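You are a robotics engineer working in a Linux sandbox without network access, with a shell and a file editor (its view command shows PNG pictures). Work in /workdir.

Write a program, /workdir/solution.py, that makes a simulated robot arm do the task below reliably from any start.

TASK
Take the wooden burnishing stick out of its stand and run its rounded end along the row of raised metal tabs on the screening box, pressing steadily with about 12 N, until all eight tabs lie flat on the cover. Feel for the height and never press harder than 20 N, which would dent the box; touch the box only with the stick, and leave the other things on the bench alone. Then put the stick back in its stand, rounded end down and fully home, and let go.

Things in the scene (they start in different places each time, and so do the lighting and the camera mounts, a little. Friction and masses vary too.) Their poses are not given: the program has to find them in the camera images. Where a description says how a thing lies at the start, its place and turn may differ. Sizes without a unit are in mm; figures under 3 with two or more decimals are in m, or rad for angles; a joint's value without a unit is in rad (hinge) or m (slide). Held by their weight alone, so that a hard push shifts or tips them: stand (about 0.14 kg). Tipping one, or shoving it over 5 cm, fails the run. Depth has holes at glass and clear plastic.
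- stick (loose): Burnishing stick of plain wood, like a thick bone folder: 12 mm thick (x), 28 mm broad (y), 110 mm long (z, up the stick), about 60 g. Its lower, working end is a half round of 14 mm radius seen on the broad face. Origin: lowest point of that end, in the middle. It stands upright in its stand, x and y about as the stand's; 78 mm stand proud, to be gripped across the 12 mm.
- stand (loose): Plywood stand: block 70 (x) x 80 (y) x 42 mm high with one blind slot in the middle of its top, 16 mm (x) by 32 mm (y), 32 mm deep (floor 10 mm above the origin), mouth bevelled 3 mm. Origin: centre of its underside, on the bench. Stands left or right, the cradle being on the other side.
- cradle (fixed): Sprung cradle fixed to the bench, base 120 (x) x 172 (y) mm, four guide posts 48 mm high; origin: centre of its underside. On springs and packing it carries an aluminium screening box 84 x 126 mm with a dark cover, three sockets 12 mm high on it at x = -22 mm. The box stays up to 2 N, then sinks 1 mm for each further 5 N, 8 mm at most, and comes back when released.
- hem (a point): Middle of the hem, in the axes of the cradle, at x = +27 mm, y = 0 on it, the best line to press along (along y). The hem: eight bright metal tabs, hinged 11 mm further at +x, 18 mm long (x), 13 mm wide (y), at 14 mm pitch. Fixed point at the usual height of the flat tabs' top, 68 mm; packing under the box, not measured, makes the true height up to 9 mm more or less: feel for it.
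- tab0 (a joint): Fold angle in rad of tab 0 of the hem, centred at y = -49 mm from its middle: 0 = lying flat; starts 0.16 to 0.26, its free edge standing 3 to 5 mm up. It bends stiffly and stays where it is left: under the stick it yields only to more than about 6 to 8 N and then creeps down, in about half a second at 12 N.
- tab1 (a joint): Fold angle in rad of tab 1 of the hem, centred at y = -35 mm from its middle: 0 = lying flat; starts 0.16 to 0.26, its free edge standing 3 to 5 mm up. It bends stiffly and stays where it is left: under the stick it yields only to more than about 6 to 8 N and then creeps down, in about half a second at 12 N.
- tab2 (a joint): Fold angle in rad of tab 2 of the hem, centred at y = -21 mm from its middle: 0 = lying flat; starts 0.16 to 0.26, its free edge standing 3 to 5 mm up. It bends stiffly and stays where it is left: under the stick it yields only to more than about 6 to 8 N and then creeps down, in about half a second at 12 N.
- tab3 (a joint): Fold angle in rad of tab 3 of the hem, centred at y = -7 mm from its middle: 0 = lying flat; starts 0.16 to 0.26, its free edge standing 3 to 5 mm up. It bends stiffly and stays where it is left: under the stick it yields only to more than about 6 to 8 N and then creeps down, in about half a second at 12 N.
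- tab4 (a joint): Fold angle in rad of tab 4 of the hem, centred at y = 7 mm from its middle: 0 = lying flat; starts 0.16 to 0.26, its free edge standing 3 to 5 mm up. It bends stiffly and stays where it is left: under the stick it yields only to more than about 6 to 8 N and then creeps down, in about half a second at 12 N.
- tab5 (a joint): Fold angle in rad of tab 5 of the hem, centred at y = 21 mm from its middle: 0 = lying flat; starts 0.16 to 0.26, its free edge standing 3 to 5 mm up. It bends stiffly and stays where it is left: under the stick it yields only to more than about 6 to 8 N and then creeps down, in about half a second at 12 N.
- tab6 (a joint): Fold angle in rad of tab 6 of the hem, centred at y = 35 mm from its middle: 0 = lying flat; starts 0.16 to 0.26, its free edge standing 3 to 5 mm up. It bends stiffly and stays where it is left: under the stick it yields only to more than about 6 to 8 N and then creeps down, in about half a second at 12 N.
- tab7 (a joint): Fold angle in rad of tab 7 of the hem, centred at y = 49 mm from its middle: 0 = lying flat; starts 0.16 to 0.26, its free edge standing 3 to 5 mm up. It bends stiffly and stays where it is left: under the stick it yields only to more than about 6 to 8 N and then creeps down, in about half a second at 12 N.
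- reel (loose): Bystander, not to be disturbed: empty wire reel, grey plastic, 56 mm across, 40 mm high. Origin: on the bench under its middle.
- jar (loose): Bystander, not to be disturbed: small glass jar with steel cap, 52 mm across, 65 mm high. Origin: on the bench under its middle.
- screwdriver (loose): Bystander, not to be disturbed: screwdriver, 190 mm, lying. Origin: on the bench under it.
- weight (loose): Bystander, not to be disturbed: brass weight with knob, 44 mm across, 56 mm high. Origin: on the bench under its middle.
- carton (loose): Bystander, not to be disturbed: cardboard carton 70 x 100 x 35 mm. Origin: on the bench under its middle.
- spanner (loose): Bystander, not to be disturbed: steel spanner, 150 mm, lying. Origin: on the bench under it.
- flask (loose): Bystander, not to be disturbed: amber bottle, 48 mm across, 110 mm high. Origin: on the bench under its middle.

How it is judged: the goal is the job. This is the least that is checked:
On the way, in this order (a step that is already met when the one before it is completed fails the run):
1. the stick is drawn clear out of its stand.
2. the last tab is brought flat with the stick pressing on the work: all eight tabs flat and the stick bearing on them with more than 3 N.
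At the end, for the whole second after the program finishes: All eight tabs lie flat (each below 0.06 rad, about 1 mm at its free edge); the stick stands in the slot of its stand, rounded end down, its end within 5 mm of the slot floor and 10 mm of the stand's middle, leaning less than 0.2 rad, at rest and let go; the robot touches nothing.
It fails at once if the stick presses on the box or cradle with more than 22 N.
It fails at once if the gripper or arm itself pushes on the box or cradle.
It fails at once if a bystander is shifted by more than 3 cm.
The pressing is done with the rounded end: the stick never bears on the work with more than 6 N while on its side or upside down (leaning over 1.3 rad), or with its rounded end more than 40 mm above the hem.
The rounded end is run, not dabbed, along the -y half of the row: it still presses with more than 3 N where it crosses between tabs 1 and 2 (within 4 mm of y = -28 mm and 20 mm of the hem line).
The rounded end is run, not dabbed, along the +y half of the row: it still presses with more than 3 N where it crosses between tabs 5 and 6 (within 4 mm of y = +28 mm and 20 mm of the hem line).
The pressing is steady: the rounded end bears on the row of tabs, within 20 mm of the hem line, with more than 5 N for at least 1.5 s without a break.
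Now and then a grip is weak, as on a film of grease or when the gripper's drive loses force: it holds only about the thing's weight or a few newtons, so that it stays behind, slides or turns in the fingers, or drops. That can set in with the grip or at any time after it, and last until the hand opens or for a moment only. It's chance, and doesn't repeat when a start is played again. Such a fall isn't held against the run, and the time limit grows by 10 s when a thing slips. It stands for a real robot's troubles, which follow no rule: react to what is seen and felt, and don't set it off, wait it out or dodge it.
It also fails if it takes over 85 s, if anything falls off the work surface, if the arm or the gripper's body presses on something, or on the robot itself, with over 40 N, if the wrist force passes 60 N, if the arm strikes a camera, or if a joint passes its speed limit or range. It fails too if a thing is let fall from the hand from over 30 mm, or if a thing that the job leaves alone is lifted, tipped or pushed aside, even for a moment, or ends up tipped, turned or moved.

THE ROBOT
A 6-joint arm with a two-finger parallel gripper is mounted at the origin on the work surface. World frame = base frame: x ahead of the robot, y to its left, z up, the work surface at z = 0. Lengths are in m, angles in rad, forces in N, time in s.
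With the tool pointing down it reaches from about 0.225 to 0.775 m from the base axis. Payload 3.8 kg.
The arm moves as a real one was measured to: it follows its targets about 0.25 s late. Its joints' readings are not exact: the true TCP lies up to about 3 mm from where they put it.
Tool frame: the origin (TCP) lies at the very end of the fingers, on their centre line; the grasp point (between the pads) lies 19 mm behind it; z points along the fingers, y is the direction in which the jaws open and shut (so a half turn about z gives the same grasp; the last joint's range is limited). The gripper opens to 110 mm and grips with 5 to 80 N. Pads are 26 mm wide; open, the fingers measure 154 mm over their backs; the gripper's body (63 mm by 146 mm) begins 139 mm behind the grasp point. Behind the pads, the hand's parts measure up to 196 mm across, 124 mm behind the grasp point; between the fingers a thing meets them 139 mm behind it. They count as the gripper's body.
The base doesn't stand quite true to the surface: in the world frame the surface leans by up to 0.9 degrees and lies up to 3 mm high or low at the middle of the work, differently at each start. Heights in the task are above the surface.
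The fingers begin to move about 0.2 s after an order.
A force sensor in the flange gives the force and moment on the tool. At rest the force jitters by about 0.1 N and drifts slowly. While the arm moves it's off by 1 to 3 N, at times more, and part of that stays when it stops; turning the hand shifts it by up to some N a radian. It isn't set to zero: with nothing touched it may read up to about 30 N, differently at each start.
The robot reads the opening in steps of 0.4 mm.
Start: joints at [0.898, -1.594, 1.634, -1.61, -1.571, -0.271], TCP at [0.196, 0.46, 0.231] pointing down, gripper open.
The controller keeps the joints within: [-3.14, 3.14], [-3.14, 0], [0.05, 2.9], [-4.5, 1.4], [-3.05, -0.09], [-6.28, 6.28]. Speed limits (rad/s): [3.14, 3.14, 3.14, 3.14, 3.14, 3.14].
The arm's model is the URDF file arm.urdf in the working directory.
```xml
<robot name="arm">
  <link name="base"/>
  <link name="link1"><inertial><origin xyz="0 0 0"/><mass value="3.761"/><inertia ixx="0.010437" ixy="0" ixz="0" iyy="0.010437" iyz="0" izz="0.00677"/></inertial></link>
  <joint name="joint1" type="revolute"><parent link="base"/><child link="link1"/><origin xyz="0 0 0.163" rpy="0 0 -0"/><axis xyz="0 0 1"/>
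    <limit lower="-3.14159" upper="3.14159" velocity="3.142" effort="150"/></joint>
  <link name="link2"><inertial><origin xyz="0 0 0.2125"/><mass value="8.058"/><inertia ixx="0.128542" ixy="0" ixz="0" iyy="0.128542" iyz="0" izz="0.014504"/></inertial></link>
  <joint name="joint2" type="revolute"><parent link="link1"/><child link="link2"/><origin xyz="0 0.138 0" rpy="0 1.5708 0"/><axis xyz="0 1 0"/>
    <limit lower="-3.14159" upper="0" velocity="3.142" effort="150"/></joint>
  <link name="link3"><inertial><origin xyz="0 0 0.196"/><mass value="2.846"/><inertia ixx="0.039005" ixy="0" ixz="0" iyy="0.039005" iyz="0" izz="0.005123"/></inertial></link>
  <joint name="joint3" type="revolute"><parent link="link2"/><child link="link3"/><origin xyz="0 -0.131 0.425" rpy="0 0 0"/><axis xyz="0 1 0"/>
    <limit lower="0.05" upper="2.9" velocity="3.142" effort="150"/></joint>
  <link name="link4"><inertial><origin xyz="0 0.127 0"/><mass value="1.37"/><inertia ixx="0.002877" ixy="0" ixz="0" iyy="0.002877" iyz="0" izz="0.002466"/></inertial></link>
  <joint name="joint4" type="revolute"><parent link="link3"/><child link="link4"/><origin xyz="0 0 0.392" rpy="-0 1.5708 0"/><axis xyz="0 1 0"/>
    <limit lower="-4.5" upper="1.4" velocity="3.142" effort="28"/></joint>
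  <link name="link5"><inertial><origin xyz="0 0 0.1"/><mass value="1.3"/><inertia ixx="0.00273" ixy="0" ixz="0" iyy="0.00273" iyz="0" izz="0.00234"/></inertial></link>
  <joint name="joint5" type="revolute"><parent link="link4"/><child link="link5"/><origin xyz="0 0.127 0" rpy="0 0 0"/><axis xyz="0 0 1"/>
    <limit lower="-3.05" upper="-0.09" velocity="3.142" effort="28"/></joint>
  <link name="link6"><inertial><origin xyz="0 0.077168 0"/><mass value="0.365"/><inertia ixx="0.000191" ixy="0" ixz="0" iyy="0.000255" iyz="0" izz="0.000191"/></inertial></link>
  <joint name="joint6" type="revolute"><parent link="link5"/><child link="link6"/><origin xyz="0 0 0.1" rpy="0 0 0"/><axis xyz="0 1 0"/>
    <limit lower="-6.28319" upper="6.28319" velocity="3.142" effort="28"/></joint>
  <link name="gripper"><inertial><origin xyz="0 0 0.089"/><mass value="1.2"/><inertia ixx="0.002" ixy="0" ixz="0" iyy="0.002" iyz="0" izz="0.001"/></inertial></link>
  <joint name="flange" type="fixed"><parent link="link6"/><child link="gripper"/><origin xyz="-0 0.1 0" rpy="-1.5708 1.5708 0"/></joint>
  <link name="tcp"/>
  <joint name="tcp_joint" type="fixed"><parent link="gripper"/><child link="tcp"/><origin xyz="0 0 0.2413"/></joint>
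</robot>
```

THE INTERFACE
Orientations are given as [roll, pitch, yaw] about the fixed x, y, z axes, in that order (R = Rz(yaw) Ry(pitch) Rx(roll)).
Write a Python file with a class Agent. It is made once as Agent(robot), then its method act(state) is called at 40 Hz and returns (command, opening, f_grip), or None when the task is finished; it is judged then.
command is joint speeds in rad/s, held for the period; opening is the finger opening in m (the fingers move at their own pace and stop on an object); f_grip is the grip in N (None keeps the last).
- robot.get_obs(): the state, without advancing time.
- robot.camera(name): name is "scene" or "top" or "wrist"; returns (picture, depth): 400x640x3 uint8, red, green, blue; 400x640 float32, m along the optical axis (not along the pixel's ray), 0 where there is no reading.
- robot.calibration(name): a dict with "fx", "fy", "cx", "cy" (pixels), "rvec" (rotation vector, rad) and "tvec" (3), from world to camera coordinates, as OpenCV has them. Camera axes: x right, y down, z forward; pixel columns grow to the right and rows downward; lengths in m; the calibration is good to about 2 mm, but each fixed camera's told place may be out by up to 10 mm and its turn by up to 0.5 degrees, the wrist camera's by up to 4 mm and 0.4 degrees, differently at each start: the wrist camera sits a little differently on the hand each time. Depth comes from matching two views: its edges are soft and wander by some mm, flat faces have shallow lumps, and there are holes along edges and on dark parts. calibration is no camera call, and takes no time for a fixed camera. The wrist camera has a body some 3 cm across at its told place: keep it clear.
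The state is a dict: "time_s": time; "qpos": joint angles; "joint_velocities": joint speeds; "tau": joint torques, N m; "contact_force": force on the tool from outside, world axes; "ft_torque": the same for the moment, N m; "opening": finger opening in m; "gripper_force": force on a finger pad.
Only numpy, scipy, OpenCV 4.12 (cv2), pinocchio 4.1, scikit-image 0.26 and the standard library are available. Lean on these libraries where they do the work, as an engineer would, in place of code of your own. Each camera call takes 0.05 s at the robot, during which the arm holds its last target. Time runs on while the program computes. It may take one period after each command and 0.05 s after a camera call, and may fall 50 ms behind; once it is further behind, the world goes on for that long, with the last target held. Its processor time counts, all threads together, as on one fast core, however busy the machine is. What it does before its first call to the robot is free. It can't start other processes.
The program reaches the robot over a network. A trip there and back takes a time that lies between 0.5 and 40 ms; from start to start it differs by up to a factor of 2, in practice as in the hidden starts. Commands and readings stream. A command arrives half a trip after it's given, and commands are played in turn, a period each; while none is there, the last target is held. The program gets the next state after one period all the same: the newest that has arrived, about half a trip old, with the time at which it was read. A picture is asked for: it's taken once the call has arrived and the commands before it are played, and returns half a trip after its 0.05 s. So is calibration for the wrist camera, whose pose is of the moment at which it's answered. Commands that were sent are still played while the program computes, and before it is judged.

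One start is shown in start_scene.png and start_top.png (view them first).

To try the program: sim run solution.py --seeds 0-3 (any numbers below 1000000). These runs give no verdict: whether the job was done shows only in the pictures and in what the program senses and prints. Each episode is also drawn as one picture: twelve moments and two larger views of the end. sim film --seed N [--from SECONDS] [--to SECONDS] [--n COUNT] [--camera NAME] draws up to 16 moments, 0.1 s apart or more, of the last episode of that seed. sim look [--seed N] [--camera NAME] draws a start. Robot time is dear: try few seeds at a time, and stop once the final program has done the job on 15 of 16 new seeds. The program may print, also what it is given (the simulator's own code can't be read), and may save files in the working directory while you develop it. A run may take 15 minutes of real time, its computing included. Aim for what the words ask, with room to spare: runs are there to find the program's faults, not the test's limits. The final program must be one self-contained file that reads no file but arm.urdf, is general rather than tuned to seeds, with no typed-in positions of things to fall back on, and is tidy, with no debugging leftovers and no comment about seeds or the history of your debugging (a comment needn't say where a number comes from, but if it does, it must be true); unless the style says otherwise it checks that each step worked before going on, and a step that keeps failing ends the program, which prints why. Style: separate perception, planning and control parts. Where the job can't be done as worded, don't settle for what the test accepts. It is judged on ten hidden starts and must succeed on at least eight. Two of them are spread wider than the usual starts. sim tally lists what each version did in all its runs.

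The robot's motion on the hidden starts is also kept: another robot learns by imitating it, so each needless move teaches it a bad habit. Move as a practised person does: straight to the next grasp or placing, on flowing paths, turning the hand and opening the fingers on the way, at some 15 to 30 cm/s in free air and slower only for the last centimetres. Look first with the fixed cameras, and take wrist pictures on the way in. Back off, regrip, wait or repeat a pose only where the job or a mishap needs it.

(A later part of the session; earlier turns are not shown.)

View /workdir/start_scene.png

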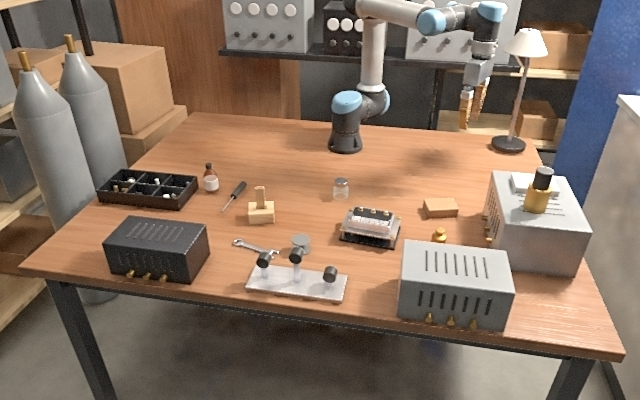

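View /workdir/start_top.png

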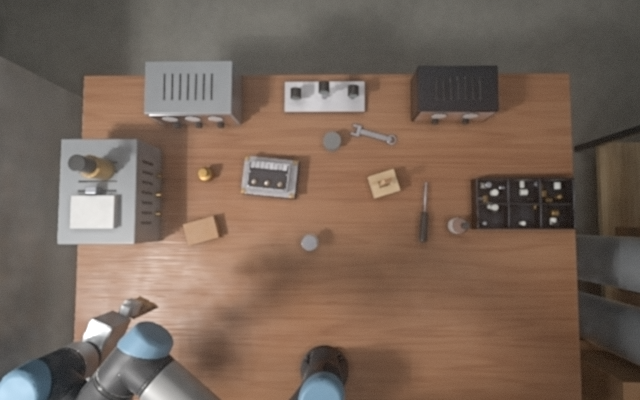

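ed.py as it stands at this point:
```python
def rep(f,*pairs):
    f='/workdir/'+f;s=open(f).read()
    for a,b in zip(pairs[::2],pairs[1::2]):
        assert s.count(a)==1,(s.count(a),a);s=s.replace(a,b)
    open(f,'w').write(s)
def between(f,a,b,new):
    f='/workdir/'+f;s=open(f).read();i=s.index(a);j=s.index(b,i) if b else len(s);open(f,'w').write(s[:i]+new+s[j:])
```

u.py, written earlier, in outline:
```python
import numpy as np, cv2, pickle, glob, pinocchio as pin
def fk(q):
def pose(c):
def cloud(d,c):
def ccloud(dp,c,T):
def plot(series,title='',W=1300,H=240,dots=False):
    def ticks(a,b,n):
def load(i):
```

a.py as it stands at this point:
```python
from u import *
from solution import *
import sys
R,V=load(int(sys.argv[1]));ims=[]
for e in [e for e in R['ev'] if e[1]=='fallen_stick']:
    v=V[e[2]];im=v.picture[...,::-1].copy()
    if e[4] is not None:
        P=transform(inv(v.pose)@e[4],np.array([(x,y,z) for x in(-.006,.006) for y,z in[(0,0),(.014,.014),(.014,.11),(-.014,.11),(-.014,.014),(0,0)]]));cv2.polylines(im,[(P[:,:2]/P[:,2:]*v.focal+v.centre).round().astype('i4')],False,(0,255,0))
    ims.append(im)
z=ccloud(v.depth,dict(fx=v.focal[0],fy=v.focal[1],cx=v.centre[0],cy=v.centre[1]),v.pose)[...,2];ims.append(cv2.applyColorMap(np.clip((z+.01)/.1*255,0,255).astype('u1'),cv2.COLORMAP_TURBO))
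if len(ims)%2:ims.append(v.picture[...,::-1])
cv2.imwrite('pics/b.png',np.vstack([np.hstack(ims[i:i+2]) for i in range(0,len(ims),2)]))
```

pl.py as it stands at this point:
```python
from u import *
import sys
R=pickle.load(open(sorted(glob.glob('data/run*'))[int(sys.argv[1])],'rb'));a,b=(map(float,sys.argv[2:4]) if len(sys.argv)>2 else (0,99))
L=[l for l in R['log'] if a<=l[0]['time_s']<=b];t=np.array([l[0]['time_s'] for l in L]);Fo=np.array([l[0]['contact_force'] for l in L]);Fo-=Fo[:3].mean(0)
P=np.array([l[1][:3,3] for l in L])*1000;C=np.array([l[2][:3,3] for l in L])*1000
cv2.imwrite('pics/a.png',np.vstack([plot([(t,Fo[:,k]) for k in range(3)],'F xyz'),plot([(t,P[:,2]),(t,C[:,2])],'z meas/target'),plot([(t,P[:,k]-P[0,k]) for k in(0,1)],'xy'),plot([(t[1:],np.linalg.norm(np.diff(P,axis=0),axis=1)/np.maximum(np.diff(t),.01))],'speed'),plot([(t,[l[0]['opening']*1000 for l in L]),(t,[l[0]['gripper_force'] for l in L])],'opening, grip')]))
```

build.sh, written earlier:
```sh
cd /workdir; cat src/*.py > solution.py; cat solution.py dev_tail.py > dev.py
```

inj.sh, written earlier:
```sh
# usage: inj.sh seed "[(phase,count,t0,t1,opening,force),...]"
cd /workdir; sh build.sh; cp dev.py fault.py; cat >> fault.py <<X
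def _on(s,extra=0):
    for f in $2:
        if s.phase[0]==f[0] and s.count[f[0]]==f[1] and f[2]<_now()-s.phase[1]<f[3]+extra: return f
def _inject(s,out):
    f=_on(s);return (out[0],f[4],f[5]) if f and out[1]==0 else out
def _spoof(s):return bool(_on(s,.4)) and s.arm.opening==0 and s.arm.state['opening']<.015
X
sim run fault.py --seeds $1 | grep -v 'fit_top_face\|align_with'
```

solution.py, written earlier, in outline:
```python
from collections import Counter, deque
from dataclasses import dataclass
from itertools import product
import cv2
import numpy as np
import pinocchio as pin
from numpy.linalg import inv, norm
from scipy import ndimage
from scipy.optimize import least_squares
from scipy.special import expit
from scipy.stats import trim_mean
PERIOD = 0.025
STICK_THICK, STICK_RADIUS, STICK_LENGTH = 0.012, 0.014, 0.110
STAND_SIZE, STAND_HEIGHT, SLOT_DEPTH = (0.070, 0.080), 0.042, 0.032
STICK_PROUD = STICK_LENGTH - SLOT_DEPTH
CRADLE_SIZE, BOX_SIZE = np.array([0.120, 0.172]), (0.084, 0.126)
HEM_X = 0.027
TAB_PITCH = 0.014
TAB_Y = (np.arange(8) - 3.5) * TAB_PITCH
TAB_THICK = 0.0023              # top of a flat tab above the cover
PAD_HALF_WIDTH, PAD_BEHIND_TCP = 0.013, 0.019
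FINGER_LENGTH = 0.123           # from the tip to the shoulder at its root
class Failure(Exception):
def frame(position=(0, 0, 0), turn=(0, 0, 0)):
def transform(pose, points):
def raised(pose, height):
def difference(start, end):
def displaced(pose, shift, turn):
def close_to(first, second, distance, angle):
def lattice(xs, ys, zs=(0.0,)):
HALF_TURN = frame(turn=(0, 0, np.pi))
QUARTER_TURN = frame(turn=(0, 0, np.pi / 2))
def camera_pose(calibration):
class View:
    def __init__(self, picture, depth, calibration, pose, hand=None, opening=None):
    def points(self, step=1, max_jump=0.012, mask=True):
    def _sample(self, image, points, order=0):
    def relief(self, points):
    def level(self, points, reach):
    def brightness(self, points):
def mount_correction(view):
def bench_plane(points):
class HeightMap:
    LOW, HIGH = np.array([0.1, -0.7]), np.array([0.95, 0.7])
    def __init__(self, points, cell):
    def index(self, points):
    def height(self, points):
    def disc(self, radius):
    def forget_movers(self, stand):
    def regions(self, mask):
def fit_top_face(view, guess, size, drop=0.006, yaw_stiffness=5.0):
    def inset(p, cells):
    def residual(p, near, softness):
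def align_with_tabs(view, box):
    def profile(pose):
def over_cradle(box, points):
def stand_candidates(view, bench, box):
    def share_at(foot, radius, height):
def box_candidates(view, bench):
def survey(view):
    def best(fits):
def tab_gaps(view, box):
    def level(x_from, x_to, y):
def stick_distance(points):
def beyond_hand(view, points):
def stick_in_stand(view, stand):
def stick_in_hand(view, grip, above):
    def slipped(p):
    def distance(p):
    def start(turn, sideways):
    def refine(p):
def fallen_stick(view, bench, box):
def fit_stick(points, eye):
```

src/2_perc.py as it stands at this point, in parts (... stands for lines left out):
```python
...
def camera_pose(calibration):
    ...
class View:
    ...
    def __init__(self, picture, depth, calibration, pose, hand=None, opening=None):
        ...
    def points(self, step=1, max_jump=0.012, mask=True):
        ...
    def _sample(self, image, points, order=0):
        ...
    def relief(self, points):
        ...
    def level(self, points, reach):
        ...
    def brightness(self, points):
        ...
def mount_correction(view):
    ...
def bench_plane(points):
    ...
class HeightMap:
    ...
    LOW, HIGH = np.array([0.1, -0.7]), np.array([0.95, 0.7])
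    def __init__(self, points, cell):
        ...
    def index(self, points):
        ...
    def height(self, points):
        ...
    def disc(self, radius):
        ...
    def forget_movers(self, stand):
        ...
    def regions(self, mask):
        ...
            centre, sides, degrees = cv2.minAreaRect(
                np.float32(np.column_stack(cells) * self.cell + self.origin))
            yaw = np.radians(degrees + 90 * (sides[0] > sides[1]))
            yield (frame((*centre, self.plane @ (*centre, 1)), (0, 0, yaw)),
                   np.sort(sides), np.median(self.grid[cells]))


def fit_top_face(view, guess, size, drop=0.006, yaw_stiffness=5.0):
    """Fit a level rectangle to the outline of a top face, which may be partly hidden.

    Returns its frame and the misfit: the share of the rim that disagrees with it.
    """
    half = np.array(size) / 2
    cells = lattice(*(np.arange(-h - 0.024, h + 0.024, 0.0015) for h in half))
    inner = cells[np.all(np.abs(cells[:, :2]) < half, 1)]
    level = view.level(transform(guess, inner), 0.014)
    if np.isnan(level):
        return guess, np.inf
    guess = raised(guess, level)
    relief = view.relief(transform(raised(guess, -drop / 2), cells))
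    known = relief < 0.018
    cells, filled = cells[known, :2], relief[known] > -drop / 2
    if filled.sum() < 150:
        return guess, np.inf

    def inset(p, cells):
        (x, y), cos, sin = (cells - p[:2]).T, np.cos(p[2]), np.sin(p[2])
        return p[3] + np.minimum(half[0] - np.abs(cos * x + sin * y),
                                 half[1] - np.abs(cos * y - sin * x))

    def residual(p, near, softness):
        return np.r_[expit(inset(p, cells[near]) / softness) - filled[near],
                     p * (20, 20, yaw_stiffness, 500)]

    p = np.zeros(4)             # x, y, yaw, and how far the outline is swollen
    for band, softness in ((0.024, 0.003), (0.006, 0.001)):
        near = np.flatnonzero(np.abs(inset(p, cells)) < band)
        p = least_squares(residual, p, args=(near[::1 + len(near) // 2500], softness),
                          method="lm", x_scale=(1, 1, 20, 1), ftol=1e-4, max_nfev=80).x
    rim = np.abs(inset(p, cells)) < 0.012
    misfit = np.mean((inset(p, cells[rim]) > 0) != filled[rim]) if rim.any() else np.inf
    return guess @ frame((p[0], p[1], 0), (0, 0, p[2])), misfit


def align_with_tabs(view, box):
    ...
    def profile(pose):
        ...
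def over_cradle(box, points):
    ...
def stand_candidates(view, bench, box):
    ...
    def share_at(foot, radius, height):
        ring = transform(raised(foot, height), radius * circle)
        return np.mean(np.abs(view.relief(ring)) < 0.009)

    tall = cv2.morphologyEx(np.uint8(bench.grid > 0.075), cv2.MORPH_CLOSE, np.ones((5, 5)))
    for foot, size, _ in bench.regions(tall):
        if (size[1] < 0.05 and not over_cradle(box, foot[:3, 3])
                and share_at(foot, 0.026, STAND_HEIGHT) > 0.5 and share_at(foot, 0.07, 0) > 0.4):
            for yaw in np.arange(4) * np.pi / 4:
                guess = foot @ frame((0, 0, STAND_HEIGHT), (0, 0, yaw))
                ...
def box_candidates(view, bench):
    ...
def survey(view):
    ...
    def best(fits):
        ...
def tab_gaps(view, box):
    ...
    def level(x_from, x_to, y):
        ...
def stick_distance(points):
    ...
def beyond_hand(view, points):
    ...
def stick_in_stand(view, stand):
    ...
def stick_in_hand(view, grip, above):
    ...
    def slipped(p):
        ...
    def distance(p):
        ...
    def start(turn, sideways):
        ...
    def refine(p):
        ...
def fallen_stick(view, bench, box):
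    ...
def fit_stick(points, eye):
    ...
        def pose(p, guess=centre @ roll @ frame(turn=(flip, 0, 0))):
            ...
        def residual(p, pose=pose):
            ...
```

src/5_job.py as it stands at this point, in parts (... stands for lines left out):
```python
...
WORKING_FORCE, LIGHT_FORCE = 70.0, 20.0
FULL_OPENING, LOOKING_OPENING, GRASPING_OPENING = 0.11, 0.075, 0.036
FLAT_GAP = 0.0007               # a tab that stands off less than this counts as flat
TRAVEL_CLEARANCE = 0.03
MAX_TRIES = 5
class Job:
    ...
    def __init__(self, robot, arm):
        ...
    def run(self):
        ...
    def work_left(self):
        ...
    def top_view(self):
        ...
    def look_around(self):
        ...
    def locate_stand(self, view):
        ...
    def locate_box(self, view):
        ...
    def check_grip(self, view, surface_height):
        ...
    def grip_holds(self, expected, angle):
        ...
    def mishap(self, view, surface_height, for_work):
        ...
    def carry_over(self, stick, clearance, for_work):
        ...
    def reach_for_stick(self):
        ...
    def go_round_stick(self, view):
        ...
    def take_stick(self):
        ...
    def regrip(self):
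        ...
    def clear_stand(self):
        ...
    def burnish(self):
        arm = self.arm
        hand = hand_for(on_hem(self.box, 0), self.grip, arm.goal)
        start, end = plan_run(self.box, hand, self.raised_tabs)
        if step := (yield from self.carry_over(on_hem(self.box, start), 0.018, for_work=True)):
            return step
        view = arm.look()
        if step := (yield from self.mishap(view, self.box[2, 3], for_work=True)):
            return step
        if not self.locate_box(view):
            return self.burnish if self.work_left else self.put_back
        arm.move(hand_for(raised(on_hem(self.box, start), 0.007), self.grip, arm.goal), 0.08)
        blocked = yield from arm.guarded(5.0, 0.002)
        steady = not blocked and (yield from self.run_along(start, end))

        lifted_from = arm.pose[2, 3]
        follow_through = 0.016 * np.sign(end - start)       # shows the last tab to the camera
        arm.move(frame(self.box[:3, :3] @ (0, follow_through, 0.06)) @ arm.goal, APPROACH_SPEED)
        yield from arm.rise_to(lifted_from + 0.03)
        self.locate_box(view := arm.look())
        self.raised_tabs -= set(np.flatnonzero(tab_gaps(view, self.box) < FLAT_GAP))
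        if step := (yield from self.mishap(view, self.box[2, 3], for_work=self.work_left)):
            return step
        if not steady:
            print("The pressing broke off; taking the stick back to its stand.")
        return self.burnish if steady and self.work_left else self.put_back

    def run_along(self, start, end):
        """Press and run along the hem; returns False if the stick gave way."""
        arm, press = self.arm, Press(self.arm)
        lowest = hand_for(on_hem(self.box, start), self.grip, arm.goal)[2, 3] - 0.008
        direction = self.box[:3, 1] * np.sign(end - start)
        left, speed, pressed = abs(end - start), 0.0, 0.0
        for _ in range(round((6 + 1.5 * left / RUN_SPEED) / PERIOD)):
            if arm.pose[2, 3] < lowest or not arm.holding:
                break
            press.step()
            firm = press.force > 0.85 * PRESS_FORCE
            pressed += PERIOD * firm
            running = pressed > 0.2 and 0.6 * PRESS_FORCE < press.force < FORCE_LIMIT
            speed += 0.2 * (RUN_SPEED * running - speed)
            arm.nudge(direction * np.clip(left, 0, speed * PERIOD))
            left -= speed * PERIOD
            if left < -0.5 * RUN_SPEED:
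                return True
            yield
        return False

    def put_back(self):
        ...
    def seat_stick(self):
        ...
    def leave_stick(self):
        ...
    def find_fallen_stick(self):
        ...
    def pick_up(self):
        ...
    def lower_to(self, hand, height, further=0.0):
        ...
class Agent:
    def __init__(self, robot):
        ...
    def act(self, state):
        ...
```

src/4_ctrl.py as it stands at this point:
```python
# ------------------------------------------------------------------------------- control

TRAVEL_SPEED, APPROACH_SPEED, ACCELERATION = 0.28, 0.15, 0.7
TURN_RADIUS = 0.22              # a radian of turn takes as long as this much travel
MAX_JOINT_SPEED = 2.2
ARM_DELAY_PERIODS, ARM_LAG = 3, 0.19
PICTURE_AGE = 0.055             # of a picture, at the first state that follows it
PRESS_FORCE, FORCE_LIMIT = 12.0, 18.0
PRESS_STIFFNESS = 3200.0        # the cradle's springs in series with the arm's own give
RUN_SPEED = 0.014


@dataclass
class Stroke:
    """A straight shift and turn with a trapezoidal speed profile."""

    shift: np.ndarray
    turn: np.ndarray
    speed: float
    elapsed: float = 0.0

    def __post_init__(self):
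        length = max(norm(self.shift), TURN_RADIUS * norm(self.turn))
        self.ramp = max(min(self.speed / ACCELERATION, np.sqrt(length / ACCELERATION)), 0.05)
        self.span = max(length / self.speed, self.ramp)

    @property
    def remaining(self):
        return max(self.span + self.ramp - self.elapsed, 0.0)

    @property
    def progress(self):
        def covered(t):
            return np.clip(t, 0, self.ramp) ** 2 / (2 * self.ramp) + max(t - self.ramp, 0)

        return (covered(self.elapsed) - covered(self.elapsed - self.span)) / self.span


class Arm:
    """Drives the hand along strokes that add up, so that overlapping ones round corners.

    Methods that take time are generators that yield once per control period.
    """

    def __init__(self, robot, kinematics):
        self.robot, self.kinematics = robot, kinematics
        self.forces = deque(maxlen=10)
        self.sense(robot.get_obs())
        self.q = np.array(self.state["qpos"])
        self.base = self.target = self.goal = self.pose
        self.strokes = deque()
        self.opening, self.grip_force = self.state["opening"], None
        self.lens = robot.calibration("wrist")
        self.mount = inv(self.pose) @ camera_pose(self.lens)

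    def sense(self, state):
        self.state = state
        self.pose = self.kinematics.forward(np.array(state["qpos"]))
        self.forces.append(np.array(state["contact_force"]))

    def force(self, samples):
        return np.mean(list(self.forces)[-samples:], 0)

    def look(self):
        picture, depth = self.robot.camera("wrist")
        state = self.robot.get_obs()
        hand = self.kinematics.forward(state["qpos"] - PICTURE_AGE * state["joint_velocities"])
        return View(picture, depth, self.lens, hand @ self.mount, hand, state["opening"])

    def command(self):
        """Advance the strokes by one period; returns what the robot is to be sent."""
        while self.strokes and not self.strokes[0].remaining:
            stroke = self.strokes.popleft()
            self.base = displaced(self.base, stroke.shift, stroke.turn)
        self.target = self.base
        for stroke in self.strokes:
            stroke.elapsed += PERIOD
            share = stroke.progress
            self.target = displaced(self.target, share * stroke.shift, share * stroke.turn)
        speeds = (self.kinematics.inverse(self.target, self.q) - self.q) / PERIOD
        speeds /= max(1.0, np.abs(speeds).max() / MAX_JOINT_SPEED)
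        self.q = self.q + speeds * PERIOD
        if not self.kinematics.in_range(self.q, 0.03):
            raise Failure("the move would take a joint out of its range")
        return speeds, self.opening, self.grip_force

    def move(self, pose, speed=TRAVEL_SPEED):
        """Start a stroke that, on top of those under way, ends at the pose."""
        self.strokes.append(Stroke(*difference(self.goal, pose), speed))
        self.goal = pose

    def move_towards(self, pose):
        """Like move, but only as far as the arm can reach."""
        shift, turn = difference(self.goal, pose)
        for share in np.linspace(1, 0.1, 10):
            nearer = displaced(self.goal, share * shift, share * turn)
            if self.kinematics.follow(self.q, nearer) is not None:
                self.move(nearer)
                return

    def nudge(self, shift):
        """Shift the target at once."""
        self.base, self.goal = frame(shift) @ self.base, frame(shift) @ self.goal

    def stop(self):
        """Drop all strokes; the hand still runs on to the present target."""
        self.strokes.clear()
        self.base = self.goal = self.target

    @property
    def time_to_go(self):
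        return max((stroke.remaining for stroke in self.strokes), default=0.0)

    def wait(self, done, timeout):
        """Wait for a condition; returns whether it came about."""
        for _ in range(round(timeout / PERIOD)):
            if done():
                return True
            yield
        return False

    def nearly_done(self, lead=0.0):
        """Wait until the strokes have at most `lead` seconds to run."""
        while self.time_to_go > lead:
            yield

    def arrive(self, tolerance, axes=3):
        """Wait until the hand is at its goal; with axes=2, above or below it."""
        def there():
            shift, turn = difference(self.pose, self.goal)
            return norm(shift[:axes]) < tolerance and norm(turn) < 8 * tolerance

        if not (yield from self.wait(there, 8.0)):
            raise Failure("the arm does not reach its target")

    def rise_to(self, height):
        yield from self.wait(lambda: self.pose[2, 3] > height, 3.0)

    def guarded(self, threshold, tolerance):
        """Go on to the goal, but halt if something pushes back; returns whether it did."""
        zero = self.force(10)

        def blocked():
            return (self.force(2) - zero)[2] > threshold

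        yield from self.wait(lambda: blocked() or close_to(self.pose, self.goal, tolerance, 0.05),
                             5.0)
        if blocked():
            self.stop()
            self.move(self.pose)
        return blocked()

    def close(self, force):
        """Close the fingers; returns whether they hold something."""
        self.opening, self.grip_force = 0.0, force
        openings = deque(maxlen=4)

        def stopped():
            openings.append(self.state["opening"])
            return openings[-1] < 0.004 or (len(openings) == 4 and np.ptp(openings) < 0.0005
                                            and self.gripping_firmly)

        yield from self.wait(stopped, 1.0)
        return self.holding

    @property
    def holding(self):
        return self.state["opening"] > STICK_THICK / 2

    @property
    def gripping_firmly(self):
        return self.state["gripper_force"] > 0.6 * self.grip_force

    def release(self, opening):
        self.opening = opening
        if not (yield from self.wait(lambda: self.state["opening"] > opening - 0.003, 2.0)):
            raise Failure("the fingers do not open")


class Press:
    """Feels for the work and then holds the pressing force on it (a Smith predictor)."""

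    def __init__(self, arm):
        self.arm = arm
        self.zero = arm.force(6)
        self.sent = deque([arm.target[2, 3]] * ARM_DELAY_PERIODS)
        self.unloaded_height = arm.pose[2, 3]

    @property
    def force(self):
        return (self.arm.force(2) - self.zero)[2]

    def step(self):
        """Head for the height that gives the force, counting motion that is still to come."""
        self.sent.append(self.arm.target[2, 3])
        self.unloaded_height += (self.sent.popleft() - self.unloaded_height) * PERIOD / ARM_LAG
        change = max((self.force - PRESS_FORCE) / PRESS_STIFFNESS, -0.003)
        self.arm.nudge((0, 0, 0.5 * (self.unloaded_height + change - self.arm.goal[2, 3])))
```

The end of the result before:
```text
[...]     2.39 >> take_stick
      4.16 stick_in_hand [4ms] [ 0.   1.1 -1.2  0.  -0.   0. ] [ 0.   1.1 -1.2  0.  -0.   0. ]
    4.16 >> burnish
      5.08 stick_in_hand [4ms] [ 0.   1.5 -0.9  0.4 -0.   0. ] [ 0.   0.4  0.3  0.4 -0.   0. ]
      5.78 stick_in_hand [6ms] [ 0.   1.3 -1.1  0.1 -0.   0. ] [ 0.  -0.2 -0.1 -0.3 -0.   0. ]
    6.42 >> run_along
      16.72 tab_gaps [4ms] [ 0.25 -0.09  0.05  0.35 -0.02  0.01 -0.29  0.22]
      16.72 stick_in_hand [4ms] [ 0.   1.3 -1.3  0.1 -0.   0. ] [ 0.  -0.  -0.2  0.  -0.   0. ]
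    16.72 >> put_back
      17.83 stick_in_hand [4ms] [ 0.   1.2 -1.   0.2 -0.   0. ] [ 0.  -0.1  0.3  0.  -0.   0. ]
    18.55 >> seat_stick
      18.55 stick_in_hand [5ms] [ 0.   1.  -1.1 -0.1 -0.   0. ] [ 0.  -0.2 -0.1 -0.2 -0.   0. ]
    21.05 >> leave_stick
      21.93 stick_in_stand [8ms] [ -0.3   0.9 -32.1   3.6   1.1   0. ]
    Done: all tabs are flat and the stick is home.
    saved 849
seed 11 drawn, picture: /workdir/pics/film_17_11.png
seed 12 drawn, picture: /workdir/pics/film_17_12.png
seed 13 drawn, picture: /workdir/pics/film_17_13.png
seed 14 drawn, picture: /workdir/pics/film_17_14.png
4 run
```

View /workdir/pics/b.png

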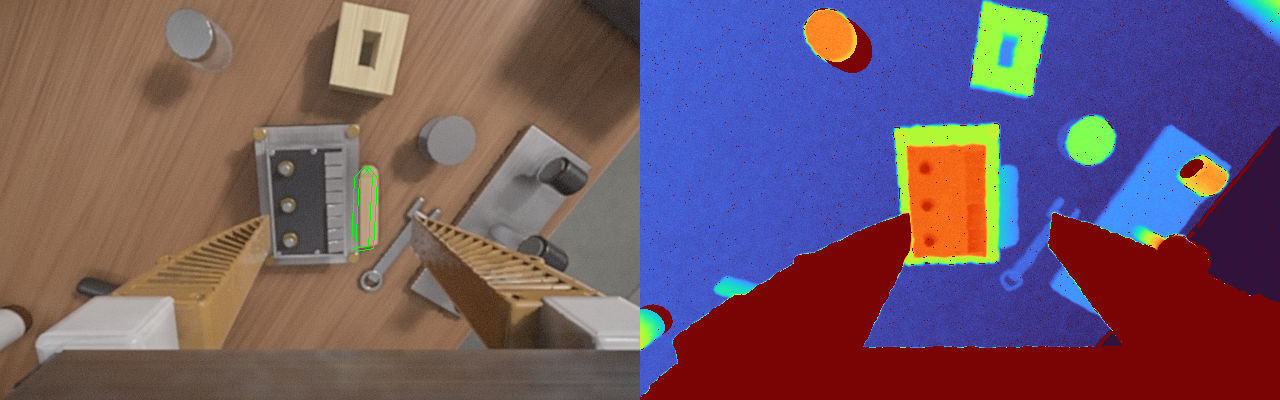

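```bash
cd /workdir; python - <<'E'
from ed import *
rep('src/2_perc.py','''    level = view.level(transform(guess, inner), 0.014)
    if np.isnan(level):
        return guess, np.inf
    guess = raised(guess, level)
''','''    for reach in (0.02, 0.006):
        level = view.level(transform(guess, inner), reach)
        if np.isnan(level):
            return guess, np.inf
        guess = raised(guess, level)
''')
between('src/5_job.py','        left, speed, pressed =','            speed +=','''        left, speed, pressed, slack = abs(end - start), 0.0, 0.0, 0.0
        for _ in range(round((6 + 1.5 * left / RUN_SPEED) / PERIOD)):
            pressed += PERIOD * (press.force > 0.85 * PRESS_FORCE)
            slack = slack + PERIOD if pressed > 0.2 and press.force < 0.4 * PRESS_FORCE else 0.0
            if slack > 0.3 or arm.pose[2, 3] < lowest or not arm.holding:
                break
            press.step()
            running = pressed > 0.2 and 0.6 * PRESS_FORCE < press.force < 1.3 * PRESS_FORCE
''')
rep('src/4_ctrl.py','PRESS_FORCE, FORCE_LIMIT = 12.0, 18.0','PRESS_FORCE = 12.0')
rep('src/5_job.py','guarded(5.0, 0.002)','guarded(6.0, 0.002)','if left < -0.5 * RUN_SPEED:','if left < -0.5 * RUN_SPEED:         # half a second more, for the last tab')
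E
sh build.sh; cat > a.py <<'E'
from u import *
from solution import *
rng=np.random.default_rng(0)
for i in(-1,-2,-3,-4,-5,2,3):
  R,V=load(i)
  for size,amp,ks,ya in((STAND_SIZE,(.018,.018,.014),40,.06),(BOX_SIZE,(.008,.008,.005),300,0)):
    e=next(e for e in R['ev'] if e[1]=='fit_top_face' and e[3][1]==size and e[0]>1);E=[]
    for k in range(40):
        p,m=fit_top_face(V[e[2]],e[4][0]@frame(rng.uniform(-1,1,3)*amp,(0,0,rng.uniform(-ya,ya))),size,yaw_stiffness=ks);E.append(np.r_[abs(sh(inv(e[4][0])@p))[[0,1,2,5]],m])
    print(i,size,np.max(E,0).round(2))
E
python a.py; sh inj.sh 15 "[('run_along',1,5.3,20,0,5)]" | cut -c1-120; python pl.py -1
```

View /workdir/pics/a.png

```text
-1 (0.07, 0.08) [0.3  0.2  0.3  1.1  0.04]
-1 (0.084, 0.126) [0.4  0.8  0.2  0.1  0.03]
-2 (0.07, 0.08) [0.3  0.3  0.1  0.7  0.03]
-2 (0.084, 0.126) [0.4  0.3  0.3  0.1  0.04]
-3 (0.07, 0.08) [0.2  0.5  0.3  0.5  0.04]
-3 (0.084, 0.126) [0.4  0.4  0.6  0.2  0.04]
-4 (0.07, 0.08) [0.2  0.2  0.1  0.8  0.03]
-4 (0.084, 0.126) [0.4  0.8  0.4  0.1  0.03]
-5 (0.07, 0.08) [0.3  0.3  0.2  0.8  0.02]
-5 (0.084, 0.126) [0.2  0.4  0.2  0.1  0.03]
2 (0.07, 0.08) [0.3  0.3  0.2  0.7  0.04]
2 (0.084, 0.126) [0.3  0.3  0.3  0.1  0.04]
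3 (0.07, 0.08) [0.3  0.6  0.3  0.6  0.04]
3 (0.084, 0.126) [0.4  0.4  0.1  0.1  0.03]
seed 15: ran (39.18 s, 0.18 s of it while the program computed)
  peaks (forces smoothed over 0.04 s; joint_speed as a share of its limit): {'wrist_N': 13.63, 'joint_speed': 0.25}
  printed:
      0.02 mount_correction [38ms] [ 1.2 -3.2  2.7]
    0.02 >> reach_for_stick
      3.51 stick_in_stand [8ms] [ -0.   -0.2 -32.1  -0.8   0.1  -0. ]
    3.51 >> take_stick
      5.31 stick_in_hand [5ms] [ 0.  -0.6 -0.9 -0.9 -0.   0. ] [ 0.  -0.6 -0.9 -0.9 -0.   0. ]
    5.31 >> burnish
      6.73 stick_in_hand [7ms] [ 0.  -0.5 -0.9 -0.9 -0.   0. ] [ 0.   0.1 -0.  -0.  -0.   0. ]
      7.46 stick_in_hand [8ms] [ 0.  -0.6 -1.  -1.  -0.   0. ] [ 0.  -0.1 -0.  -0.1 -0.   0. ]
    8.11 >> run_along
      14.98 tab_gaps [0ms] [  nan   nan   nan   nan -0.11 -0.19 -0.42  0.14]
      14.98 stick_in_hand [8ms] [  0.  -16.2   6.  -15.1  -0.    0. ] [  0.  -15.7   6.7 -14.1  -0.    0. ]
    The grip has given way; taking the stick back to its stand.
    14.98 >> put_back
      15.09 stick_in_hand [3ms] [  0.  -16.    6.1 -15.1  -0.    0. ] [ 0.   0.1  0.2 -0.  -0.   0. ]
      16.19 stick_in_hand [5ms] [  0.  -16.    6.2 -15.1  -0.    0. ] [ 0. -0.  0.  0. -0.  0.]
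    16.93 >> seat_stick
      16.93 stick_in_hand [5ms] [  0.  -16.1   6.  -15.   -0.    0. ] [ 0.  -0.  -0.2  0.1 -0.   0. ]
    19.45 >> regrip
      19.45 stick_in_stand [8ms] [  0.1  -1.4 -32.2  -5.7  -0.5   0. ]
    19.45 >> take_stick
    The grip is too weak to draw the stick; gripping it afresh.
    21.05 >> seat_stick
      21.05 stick_in_hand [7ms] [ 0.   3.   0.4  3.9 -0.   0. ] [ 0.   3.   0.4  3.9 -0.   0. ]
    22.12 >> regrip
      22.12 stick_in_stand [4ms] [ -0.   -1.  -32.1  -4.2   0.1  -0. ]
    22.12 >> take_stick
      23.05 stick_in_hand [6ms] [ 0.   1.8  0.3  3.2 -0.   0. ] [ 0.   1.8  0.3  3.2 -0.   0. ]
    23.05 >> burnish
      24.38 stick_in_hand [3ms] [ 0.   1.2  0.4  2.7 -0.   0. ] [ 0.  -0.7  0.1 -0.5 -0.   0. ]
      25.11 stick_in_hand [4ms] [ 0.   2.3  0.3  3.4 -0.   0. ] [ 0.   1.1 -0.1  0.7 -0.   0. ]
    25.74 >> run_along
      32.49 tab_gaps [0ms] [ 0.03 -0.16 -0.09 -0.02  0.09 -0.22 -0.08  0.06]
      32.49 stick_in_hand [4ms] [ 0.   2.4  0.6  3.4 -0.   0. ] [ 0.   0.1  0.2 -0.  -0.   0. ]
    32.49 >> put_back
      33.54 stick_in_hand [4ms] [ 0.   1.9  0.5  3.  -0.   0. ] [ 0.  -0.5  0.  -0.4 -0.   0. ]
    34.24 >> seat_stick
      34.24 stick_in_hand [4ms] [ 0.   2.1  0.3  3.1 -0.   0. ] [ 0.   0.2 -0.2  0.2 -0.   0. ]
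    36.79 >> leave_stick
      37.69 stick_in_stand [4ms] [  0.3  -1.1 -32.2  -4.3  -1.    0. ]
    Done: all tabs are flat and the stick is home.
    saved 1447
seed 15 drawn, picture: /workdir/pics/film_18_15.png
1 run
```

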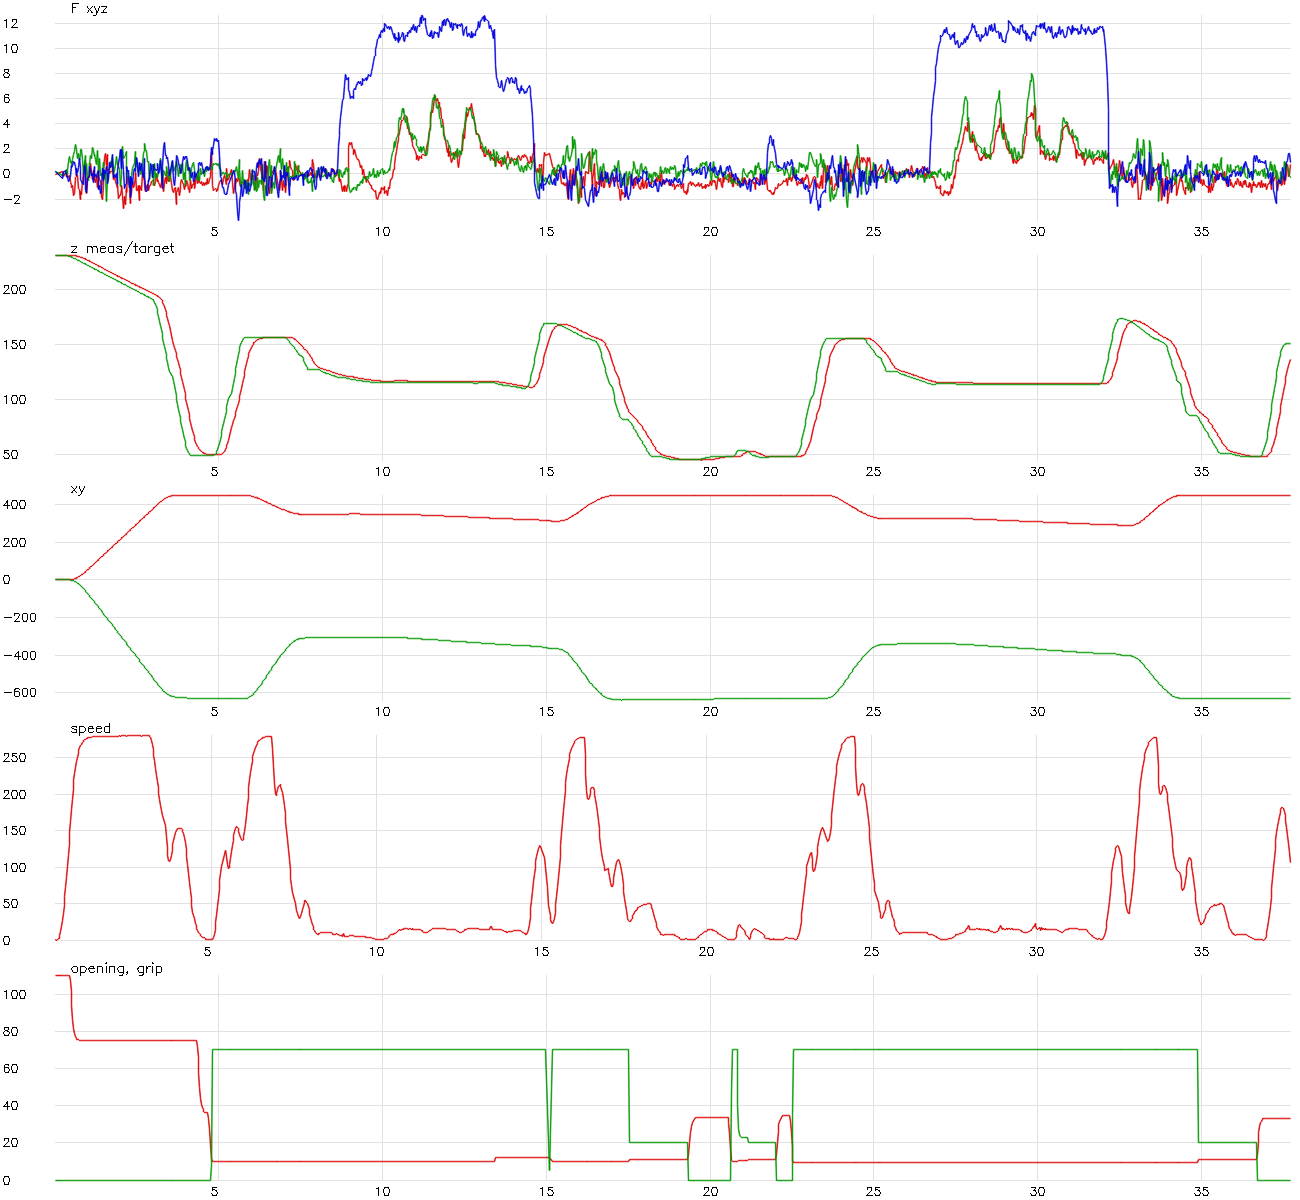

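```bash
cd /workdir; sed -n '/^# -* job/,$p' solution.py; awk 'length>100{print FILENAME": "FNR}' solution.py; wc -l solution.py; cat > a.py <<'E'
from u import *
from solution import *
for i in range(1,len(glob.glob('data/run*'))):
    R,V=load(i);t0=next(e[0] for e in R['ev'] if e[1]=='run_along');t1=next(e[0] for e in R['ev'] if e[1]=='end_run_along')
    if t1-t0<9:continue
    box=[e for e in R['ev'] if e[1]=='fit_top_face' and e[0]<t0][-1][4][0];g=[e for e in R['ev'] if e[1]=='stick_in_hand' and e[0]<t0][-1][4];b2=[e for e in R['ev'] if e[1]=='fit_top_face' and e[0]>t1][0][4][0]
    L=[l for l in R['log'] if t0<l[0]['time_s']<t1];tip=np.array([(l[1]@g)[:3,3] for l in L]);P=transform(inv(box),tip)*1000;Q=transform(inv(b2),tip)*1000;Fz=np.array([l[0]['contact_force'][2] for l in L]);Fz-=Fz[4:14].mean()
    print(i,'depth',(P[:,2].min()-2.3).round(1),'x',Q[[60,-1],0].round(1),'y',Q[[40,-1],1].round(1),'F',np.percentile(Fz[90:],(0,50,100)).round(1))
E
python a.py
```

```text
# ----------------------------------------------------------------------------------- job

WORKING_FORCE, LIGHT_FORCE = 70.0, 20.0
FULL_OPENING, LOOKING_OPENING, GRASPING_OPENING = 0.11, 0.075, 0.036
FLAT_GAP = 0.0007               # a tab that stands off less than this counts as flat
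TRAVEL_CLEARANCE = 0.03
MAX_TRIES = 5


class Job:
    """The steps of the job. Each checks its outcome and returns the step to take next."""

    def __init__(self, robot, arm):
        self.robot, self.arm = robot, arm
        self.stand = self.box = self.bench = self.grip = self.drawn_grip = None
        self.raised_tabs = set(range(len(TAB_Y)))
        self.tries = Counter()

    def run(self):
        self.look_around()
        step = self.reach_for_stick
        while step:
            self.tries[step] += 1
            if self.tries[step] > 2 * MAX_TRIES:
                raise Failure(f"the step '{step.__name__}' keeps failing")
            step = yield from step()
        if self.raised_tabs:
            raise Failure(f"tabs {sorted(self.raised_tabs)} would not lie flat")
        print("Done: all tabs are flat and the stick is home.")

    @property
    def work_left(self):
        return self.raised_tabs and self.tries[self.burnish] < MAX_TRIES

    def top_view(self):
        calibration = self.robot.calibration("top")
        return View(*self.robot.camera("top"), calibration, camera_pose(calibration))

    def look_around(self):
        for _ in range(MAX_TRIES):
            if found := survey(self.top_view()):
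                break
        else:
            raise Failure("the stand with its stick and the box are not both to be seen")
        self.stand, self.box, self.bench = found
        self.bench.forget_movers(self.stand)
        self.arm.mount = mount_correction(self.arm.look()) @ self.arm.mount

    def locate_stand(self, view):
        pose, misfit = fit_top_face(view, self.stand, STAND_SIZE, yaw_stiffness=40)
        if misfit < 0.15:
            self.stand = pose
        return misfit < 0.15

    def locate_box(self, view):
        pose, misfit = fit_top_face(view, self.box, BOX_SIZE, yaw_stiffness=300)
        if misfit < 0.15:
            self.box = pose
        return misfit < 0.15

    def check_grip(self, view, surface_height):
        """Measure the grip above a surface; returns whether the stick is seen in it."""
        grip = stick_in_hand(view, self.grip, surface_height + 0.012) if self.arm.holding else None
        if grip is not None:
            self.grip = grip
        return grip is not None

    def grip_holds(self, expected, angle):
        """Whether the grip is firm and the stick sits in it about as expected."""
        return self.arm.gripping_firmly and close_to(inv(self.grip), inv(expected), 0.006, angle)

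    def mishap(self, view, surface_height, for_work):
        """The step that a dropped or slipped stick calls for; None if all is well."""
        arm = self.arm
        seen = self.check_grip(view, surface_height)
        if not seen and (yield from arm.wait(lambda: not arm.holding, 0.6)):
            return self.pick_up
        if for_work and not (seen and self.grip_holds(self.drawn_grip, 0.12)):
            print("The grip has given way; taking the stick back to its stand.")
            arm.stop()
            return self.put_back
        return None

    def carry_over(self, stick, clearance, for_work):
        """Carry the stick to above a pose; returns the step that a mishap calls for.

        The grip is looked at on the way in, and again and again if it feels weak.
        """
        arm = self.arm
        obstacles = max(highest_between(self.bench, arm.pose @ self.grip, stick), stick[2, 3])
        above = raised(stick, obstacles + TRAVEL_CLEARANCE - stick[2, 3])
        arm.move(raised(arm.goal, max(above[2, 3] - (arm.goal @ self.grip)[2, 3], 0)))
        yield from arm.wait(lambda: (arm.target @ self.grip)[2, 3] > obstacles, 2.0)
        arm.move(hand_for(above, self.grip, arm.goal))
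        while arm.time_to_go > 0.5:
            yield from arm.wait(lambda: arm.time_to_go < 0.45 or not arm.gripping_firmly, 5.0)
            if step := (yield from self.mishap(arm.look(), obstacles, for_work)):
                return step
            if not close_to(hand := hand_for(above, self.grip, arm.goal), arm.goal, 0.004, 0.1):
                arm.move(hand)
            yield from arm.wait(lambda: arm.time_to_go < 0.45, 0.25)
        yield from arm.nearly_done(0.2)
        descent = above[2, 3] - stick[2, 3] - clearance
        arm.move(raised(arm.goal, -descent), np.clip(descent / 0.45, 0.03, APPROACH_SPEED))
        yield from arm.arrive(0.008, axes=2)
        return None

    def reach_for_stick(self):
        arm = self.arm
        arm.opening = LOOKING_OPENING
        grasp = hand_for(seated(self.stand), WORKING_GRIP, arm.goal)
        arm.move(raised(grasp, 0.135))
        yield from arm.nearly_done(0.4)
        arm.move(raised(grasp, 0.055), APPROACH_SPEED)
        yield from arm.arrive(0.015, axes=2)
        surveyed = self.stand
        for _ in range(MAX_TRIES):
            if self.locate_stand(view := arm.look()):
                break
            yield
        else:
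            raise Failure("the wrist camera does not show the stand")
        if self.tries[self.reach_for_stick] == 1:
            self.bench.origin += (self.stand - surveyed)[:2, 3]
            self.box = frame((self.stand - surveyed)[:3, 3]) @ self.box
        if not self.go_round_stick(view):
            return self.pick_up
        return self.take_stick

    def go_round_stick(self, view):
        """Start bringing the fingers round the stick; returns whether it is in its stand."""
        stick = stick_in_stand(view, self.stand)
        if stick is None:
            return False
        grasp = hand_for(seated(self.stand), WORKING_GRIP, self.arm.goal)
        grasp[:3, 3] = (stick @ inv(WORKING_GRIP))[:3, 3]
        self.arm.move(grasp, APPROACH_SPEED)
        return True

    def take_stick(self):
        arm = self.arm
        blocked = yield from arm.guarded(8.0, 0.04)
        if not blocked:
            arm.opening = GRASPING_OPENING
            blocked = yield from arm.guarded(8.0, 0.004)
        if blocked:
            yield from self.clear_stand()
            return self.reach_for_stick
        if not (yield from arm.close(WORKING_FORCE)):
            yield from arm.release(GRASPING_OPENING)
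            yield from self.clear_stand()
            return self.reach_for_stick
        self.grip, grasp = WORKING_GRIP, arm.goal
        arm.move(raised(grasp, 0.07), APPROACH_SPEED)
        yield from arm.wait(
            lambda: arm.pose[2, 3] > grasp[2, 3] + 0.012 or not arm.gripping_firmly, 2.0)
        if (arm.gripping_firmly and self.check_grip(arm.look(), self.stand[2, 3])
                and self.grip_holds(WORKING_GRIP, 0.27)):
            self.drawn_grip = self.grip
            return self.burnish if self.work_left else self.put_back
        print("The grip is too weak to draw the stick; gripping it afresh.")
        arm.stop()
        yield from arm.arrive(0.003)
        return self.seat_stick

    def regrip(self):
        yield from self.arm.arrive(0.003)
        self.locate_stand(view := self.arm.look())
        return self.take_stick if self.go_round_stick(view) else self.pick_up

    def clear_stand(self):
        """Raise the open fingers above the top of the stick."""
        top = self.stand[2, 3] + STICK_PROUD
        self.arm.move(raised(self.arm.goal, max(top + 0.035 - self.arm.goal[2, 3], 0)), 0.2)
        yield from self.arm.rise_to(top + 0.02)

    def burnish(self):
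        arm = self.arm
        hand = hand_for(on_hem(self.box, 0), self.grip, arm.goal)
        start, end = plan_run(self.box, hand, self.raised_tabs)
        if step := (yield from self.carry_over(on_hem(self.box, start), 0.018, for_work=True)):
            return step
        view = arm.look()
        if step := (yield from self.mishap(view, self.box[2, 3], for_work=True)):
            return step
        if not self.locate_box(view):
            return self.burnish if self.work_left else self.put_back
        arm.move(hand_for(raised(on_hem(self.box, start), 0.007), self.grip, arm.goal), 0.08)
        blocked = yield from arm.guarded(6.0, 0.002)
        steady = not blocked and (yield from self.run_along(start, end))

        lifted_from = arm.pose[2, 3]
        follow_through = 0.016 * np.sign(end - start)       # shows the last tab to the camera
        arm.move(frame(self.box[:3, :3] @ (0, follow_through, 0.06)) @ arm.goal, APPROACH_SPEED)
        yield from arm.rise_to(lifted_from + 0.03)
        self.locate_box(view := arm.look())
        self.raised_tabs -= set(np.flatnonzero(tab_gaps(view, self.box) < FLAT_GAP))
        if step := (yield from self.mishap(view, self.box[2, 3], for_work=self.work_left)):
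            return step
        if not steady:
            print("The pressing broke off; taking the stick back to its stand.")
        return self.burnish if steady and self.work_left else self.put_back

    def run_along(self, start, end):
        """Press and run along the hem; returns False if the stick gave way."""
        arm, press = self.arm, Press(self.arm)
        lowest = hand_for(on_hem(self.box, start), self.grip, arm.goal)[2, 3] - 0.008
        direction = self.box[:3, 1] * np.sign(end - start)
        left, speed, pressed, slack = abs(end - start), 0.0, 0.0, 0.0
        for _ in range(round((6 + 1.5 * left / RUN_SPEED) / PERIOD)):
            pressed += PERIOD * (press.force > 0.85 * PRESS_FORCE)
            slack = slack + PERIOD if pressed > 0.2 and press.force < 0.4 * PRESS_FORCE else 0.0
            if slack > 0.3 or arm.pose[2, 3] < lowest or not arm.holding:
                break
            press.step()
            running = pressed > 0.2 and 0.6 * PRESS_FORCE < press.force < 1.3 * PRESS_FORCE
            speed += 0.2 * (RUN_SPEED * running - speed)
            arm.nudge(direction * np.clip(left, 0, speed * PERIOD))
            left -= speed * PERIOD
            if left < -0.5 * RUN_SPEED:         # half a second more, for the last tab
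                return True
            yield
        return False

    def put_back(self):
        return (yield from self.carry_over(self.stand, 0.025, for_work=False)) or self.seat_stick

    def seat_stick(self):
        """Lower the stick into the slot with a light grip, feel for the floor and let go."""
        arm = self.arm
        view = arm.look()
        if step := (yield from self.mishap(view, self.stand[2, 3], for_work=False)):
            return step
        self.locate_stand(view)
        home = hand_for(seated(self.stand), self.grip @ inv(RESTING_LEAN), arm.goal)
        fingers = transform(home, finger_outline(view.opening))
        short = max(self.stand[2, 3] + 0.004 - fingers[:, 2].min(), 0)
        blocked = False
        if (arm.pose @ self.grip)[2, 3] > self.stand[2, 3]:
            arm.move(raised(home, SLOT_DEPTH + 0.004), 0.1)
            blocked = yield from arm.guarded(6.0, 0.012)
            yield from arm.arrive(0.0015, axes=2)
        if not blocked:
            arm.grip_force = LIGHT_FORCE
            arm.move(raised(home, short + 0.002), 0.05)
            blocked = yield from arm.guarded(6.0, 0.003)
        if blocked and arm.pose[2, 3] > home[2, 3] + SLOT_DEPTH / 2:
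            print("The stick caught on the stand; trying again.")
            return self.put_back
        if not blocked:
            arm.move(raised(home, short - 0.0012), 0.008)
            yield from arm.guarded(2.0, 0.0007)
        yield from arm.release(view.opening + GRASPING_OPENING - STICK_THICK)
        if self.work_left and close_to(self.grip, WORKING_GRIP, 0.08, 0.35):
            return self.regrip
        return self.leave_stick

    def leave_stick(self):
        arm = self.arm
        yield from self.clear_stand()
        if self.work_left:
            return self.reach_for_stick
        self.locate_stand(view := arm.look())
        stick = stick_in_stand(view, self.stand)
        if stick is None or not close_to(stick, seated(self.stand), 0.004, 0.135):
            print("The stick is not home; seating it again.")
            return self.reach_for_stick
        yield from arm.nearly_done()
        return None

    def find_fallen_stick(self):
        """Bring the wrist camera over the fallen stick; returns its pose and the view."""
        arm = self.arm
        arm.stop()
        arm.move_towards(raised(arm.goal, max(0.17 - arm.goal[2, 3], 0)))
        yield from arm.arrive(0.03)
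        yield from arm.release(FULL_OPENING)
        places = sorted((self.box, self.stand), key=lambda p: -norm((p - arm.pose)[:2, 3]))
        for _ in range(MAX_TRIES):
            view = arm.look()
            if stick_in_stand(view, self.stand) is not None:
                return None, view
            seen = stick = fallen_stick(view, self.bench, self.box)
            if stick is None:
                seen = fallen_stick(self.top_view(), self.bench, self.box)
            if seen is not None:
                place = transform(seen, (0, 0, STICK_LENGTH / 2))
                if stick is not None and norm((place - view.pose[:3, 3])[:2]) < 0.14:
                    return stick, view
            elif places:
                place = places.pop()[:3, 3]
            else:
                break
            hand = hand_for(frame((*place[:2], 0.12)), WORKING_GRIP, arm.goal)
            arm.move_towards(hand @ frame((0.04, 0, 0)))
            yield from arm.arrive(0.005)
        raise Failure("the stick fell and is nowhere to be seen")

    def pick_up(self):
        print("The stick is out of the hand; looking for it.")
        arm = self.arm
        stick, view = yield from self.find_fallen_stick()
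        if stick is None:
            return self.reach_for_stick
        points = beyond_hand(view, view.points())
        around = HeightMap(points[stick_distance(transform(inv(stick), points)) > 0.004], 0.003)
        planner = PickUpPlanner(arm.kinematics, arm.q, stick, self.bench, around)
        direct = planner.into_stand(self.stand)
        if not (plan := direct or planner.onto_bench()):
            raise Failure("the stick lies where it cannot be grasped safely")
        hand, opening, placing = plan
        arm.opening = opening
        height = highest_between(self.bench, stick, placing) + 0.09
        # The fingertips splay under a hard grip and would squeeze the stick out.
        if not ((yield from self.lower_to(hand, height, planner.room_to_feel(hand, opening)))
                and (yield from arm.close(LIGHT_FORCE))):
            yield from arm.release(opening)
            return self.pick_up
        self.grip = inv(arm.pose) @ stick
        arm.move(raised(arm.goal, height - arm.goal[2, 3]), APPROACH_SPEED)
        yield from arm.nearly_done(0.2)
        if not arm.holding:
            return self.pick_up
        if direct:
            arm.move(raised(placing, height - placing[2, 3]))
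            yield from arm.nearly_done(0.2)
            return self.put_back
        yield from self.lower_to(placing, height)
        yield from arm.release(opening)
        return self.pick_up

    def lower_to(self, hand, height, further=0.0):
        """Cross at a height and come down on a pose; returns whether the way was free."""
        arm = self.arm
        arm.move(raised(hand, height - hand[2, 3]))
        yield from arm.nearly_done()
        arm.move(raised(hand, 0.004), APPROACH_SPEED)
        if (yield from arm.guarded(8.0, 0.003)):
            return False
        arm.move(raised(hand, -further), 0.008)
        if (yield from arm.guarded(2.5, 0.001)):
            arm.nudge((0, 0, 0.0005))
        return True


class Agent:
    def __init__(self, robot):
        self.arm = Arm(robot, Kinematics())
        self.steps = Job(robot, self.arm).run()

    def act(self, state):
        self.arm.sense(state)
        try:
            next(self.steps)
            return self.arm.command()
        except StopIteration:
            return None
        except Failure as reason:
            print(f"Stopped: {reason}.")
            return None
solution.py: 530
1184 solution.py
1 depth -4.9 x [28.3 28.5] y [ 49.3 -48.5] F [10.5 11.7 13.7]
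2 depth -3.7 x [29.2 29.4] y [ 49.9 -49.5] F [10.3 11.7 12.5]
3 depth -3.9 x [28.6 29.2] y [ 51.8 -47.8] F [10.3 11.3 12.5]
4 depth -2.9 x [27.8 27.8] y [ 51.6 -48.2] F [10.4 11.6 12.9]
8 depth -3.6 x [28.1 28.4] y [ 51.5 -47.9] F [10.4 11.7 12.9]
9 depth -2.9 x [29.6 29.9] y [ 50.5 -49. ] F [10.4 11.4 13. ]
10 depth -3.1 x [29.4 29.3] y [ 49.1 -50.5] F [10.7 12.  13.4]
11 depth -3.4 x [28.5 28.6] y [ 51.  -48.7] F [10.5 12.  13.4]
12 depth -2.9 x [28.  28.2] y [ 50.4 -48.9] F [10.6 11.9 13. ]
```

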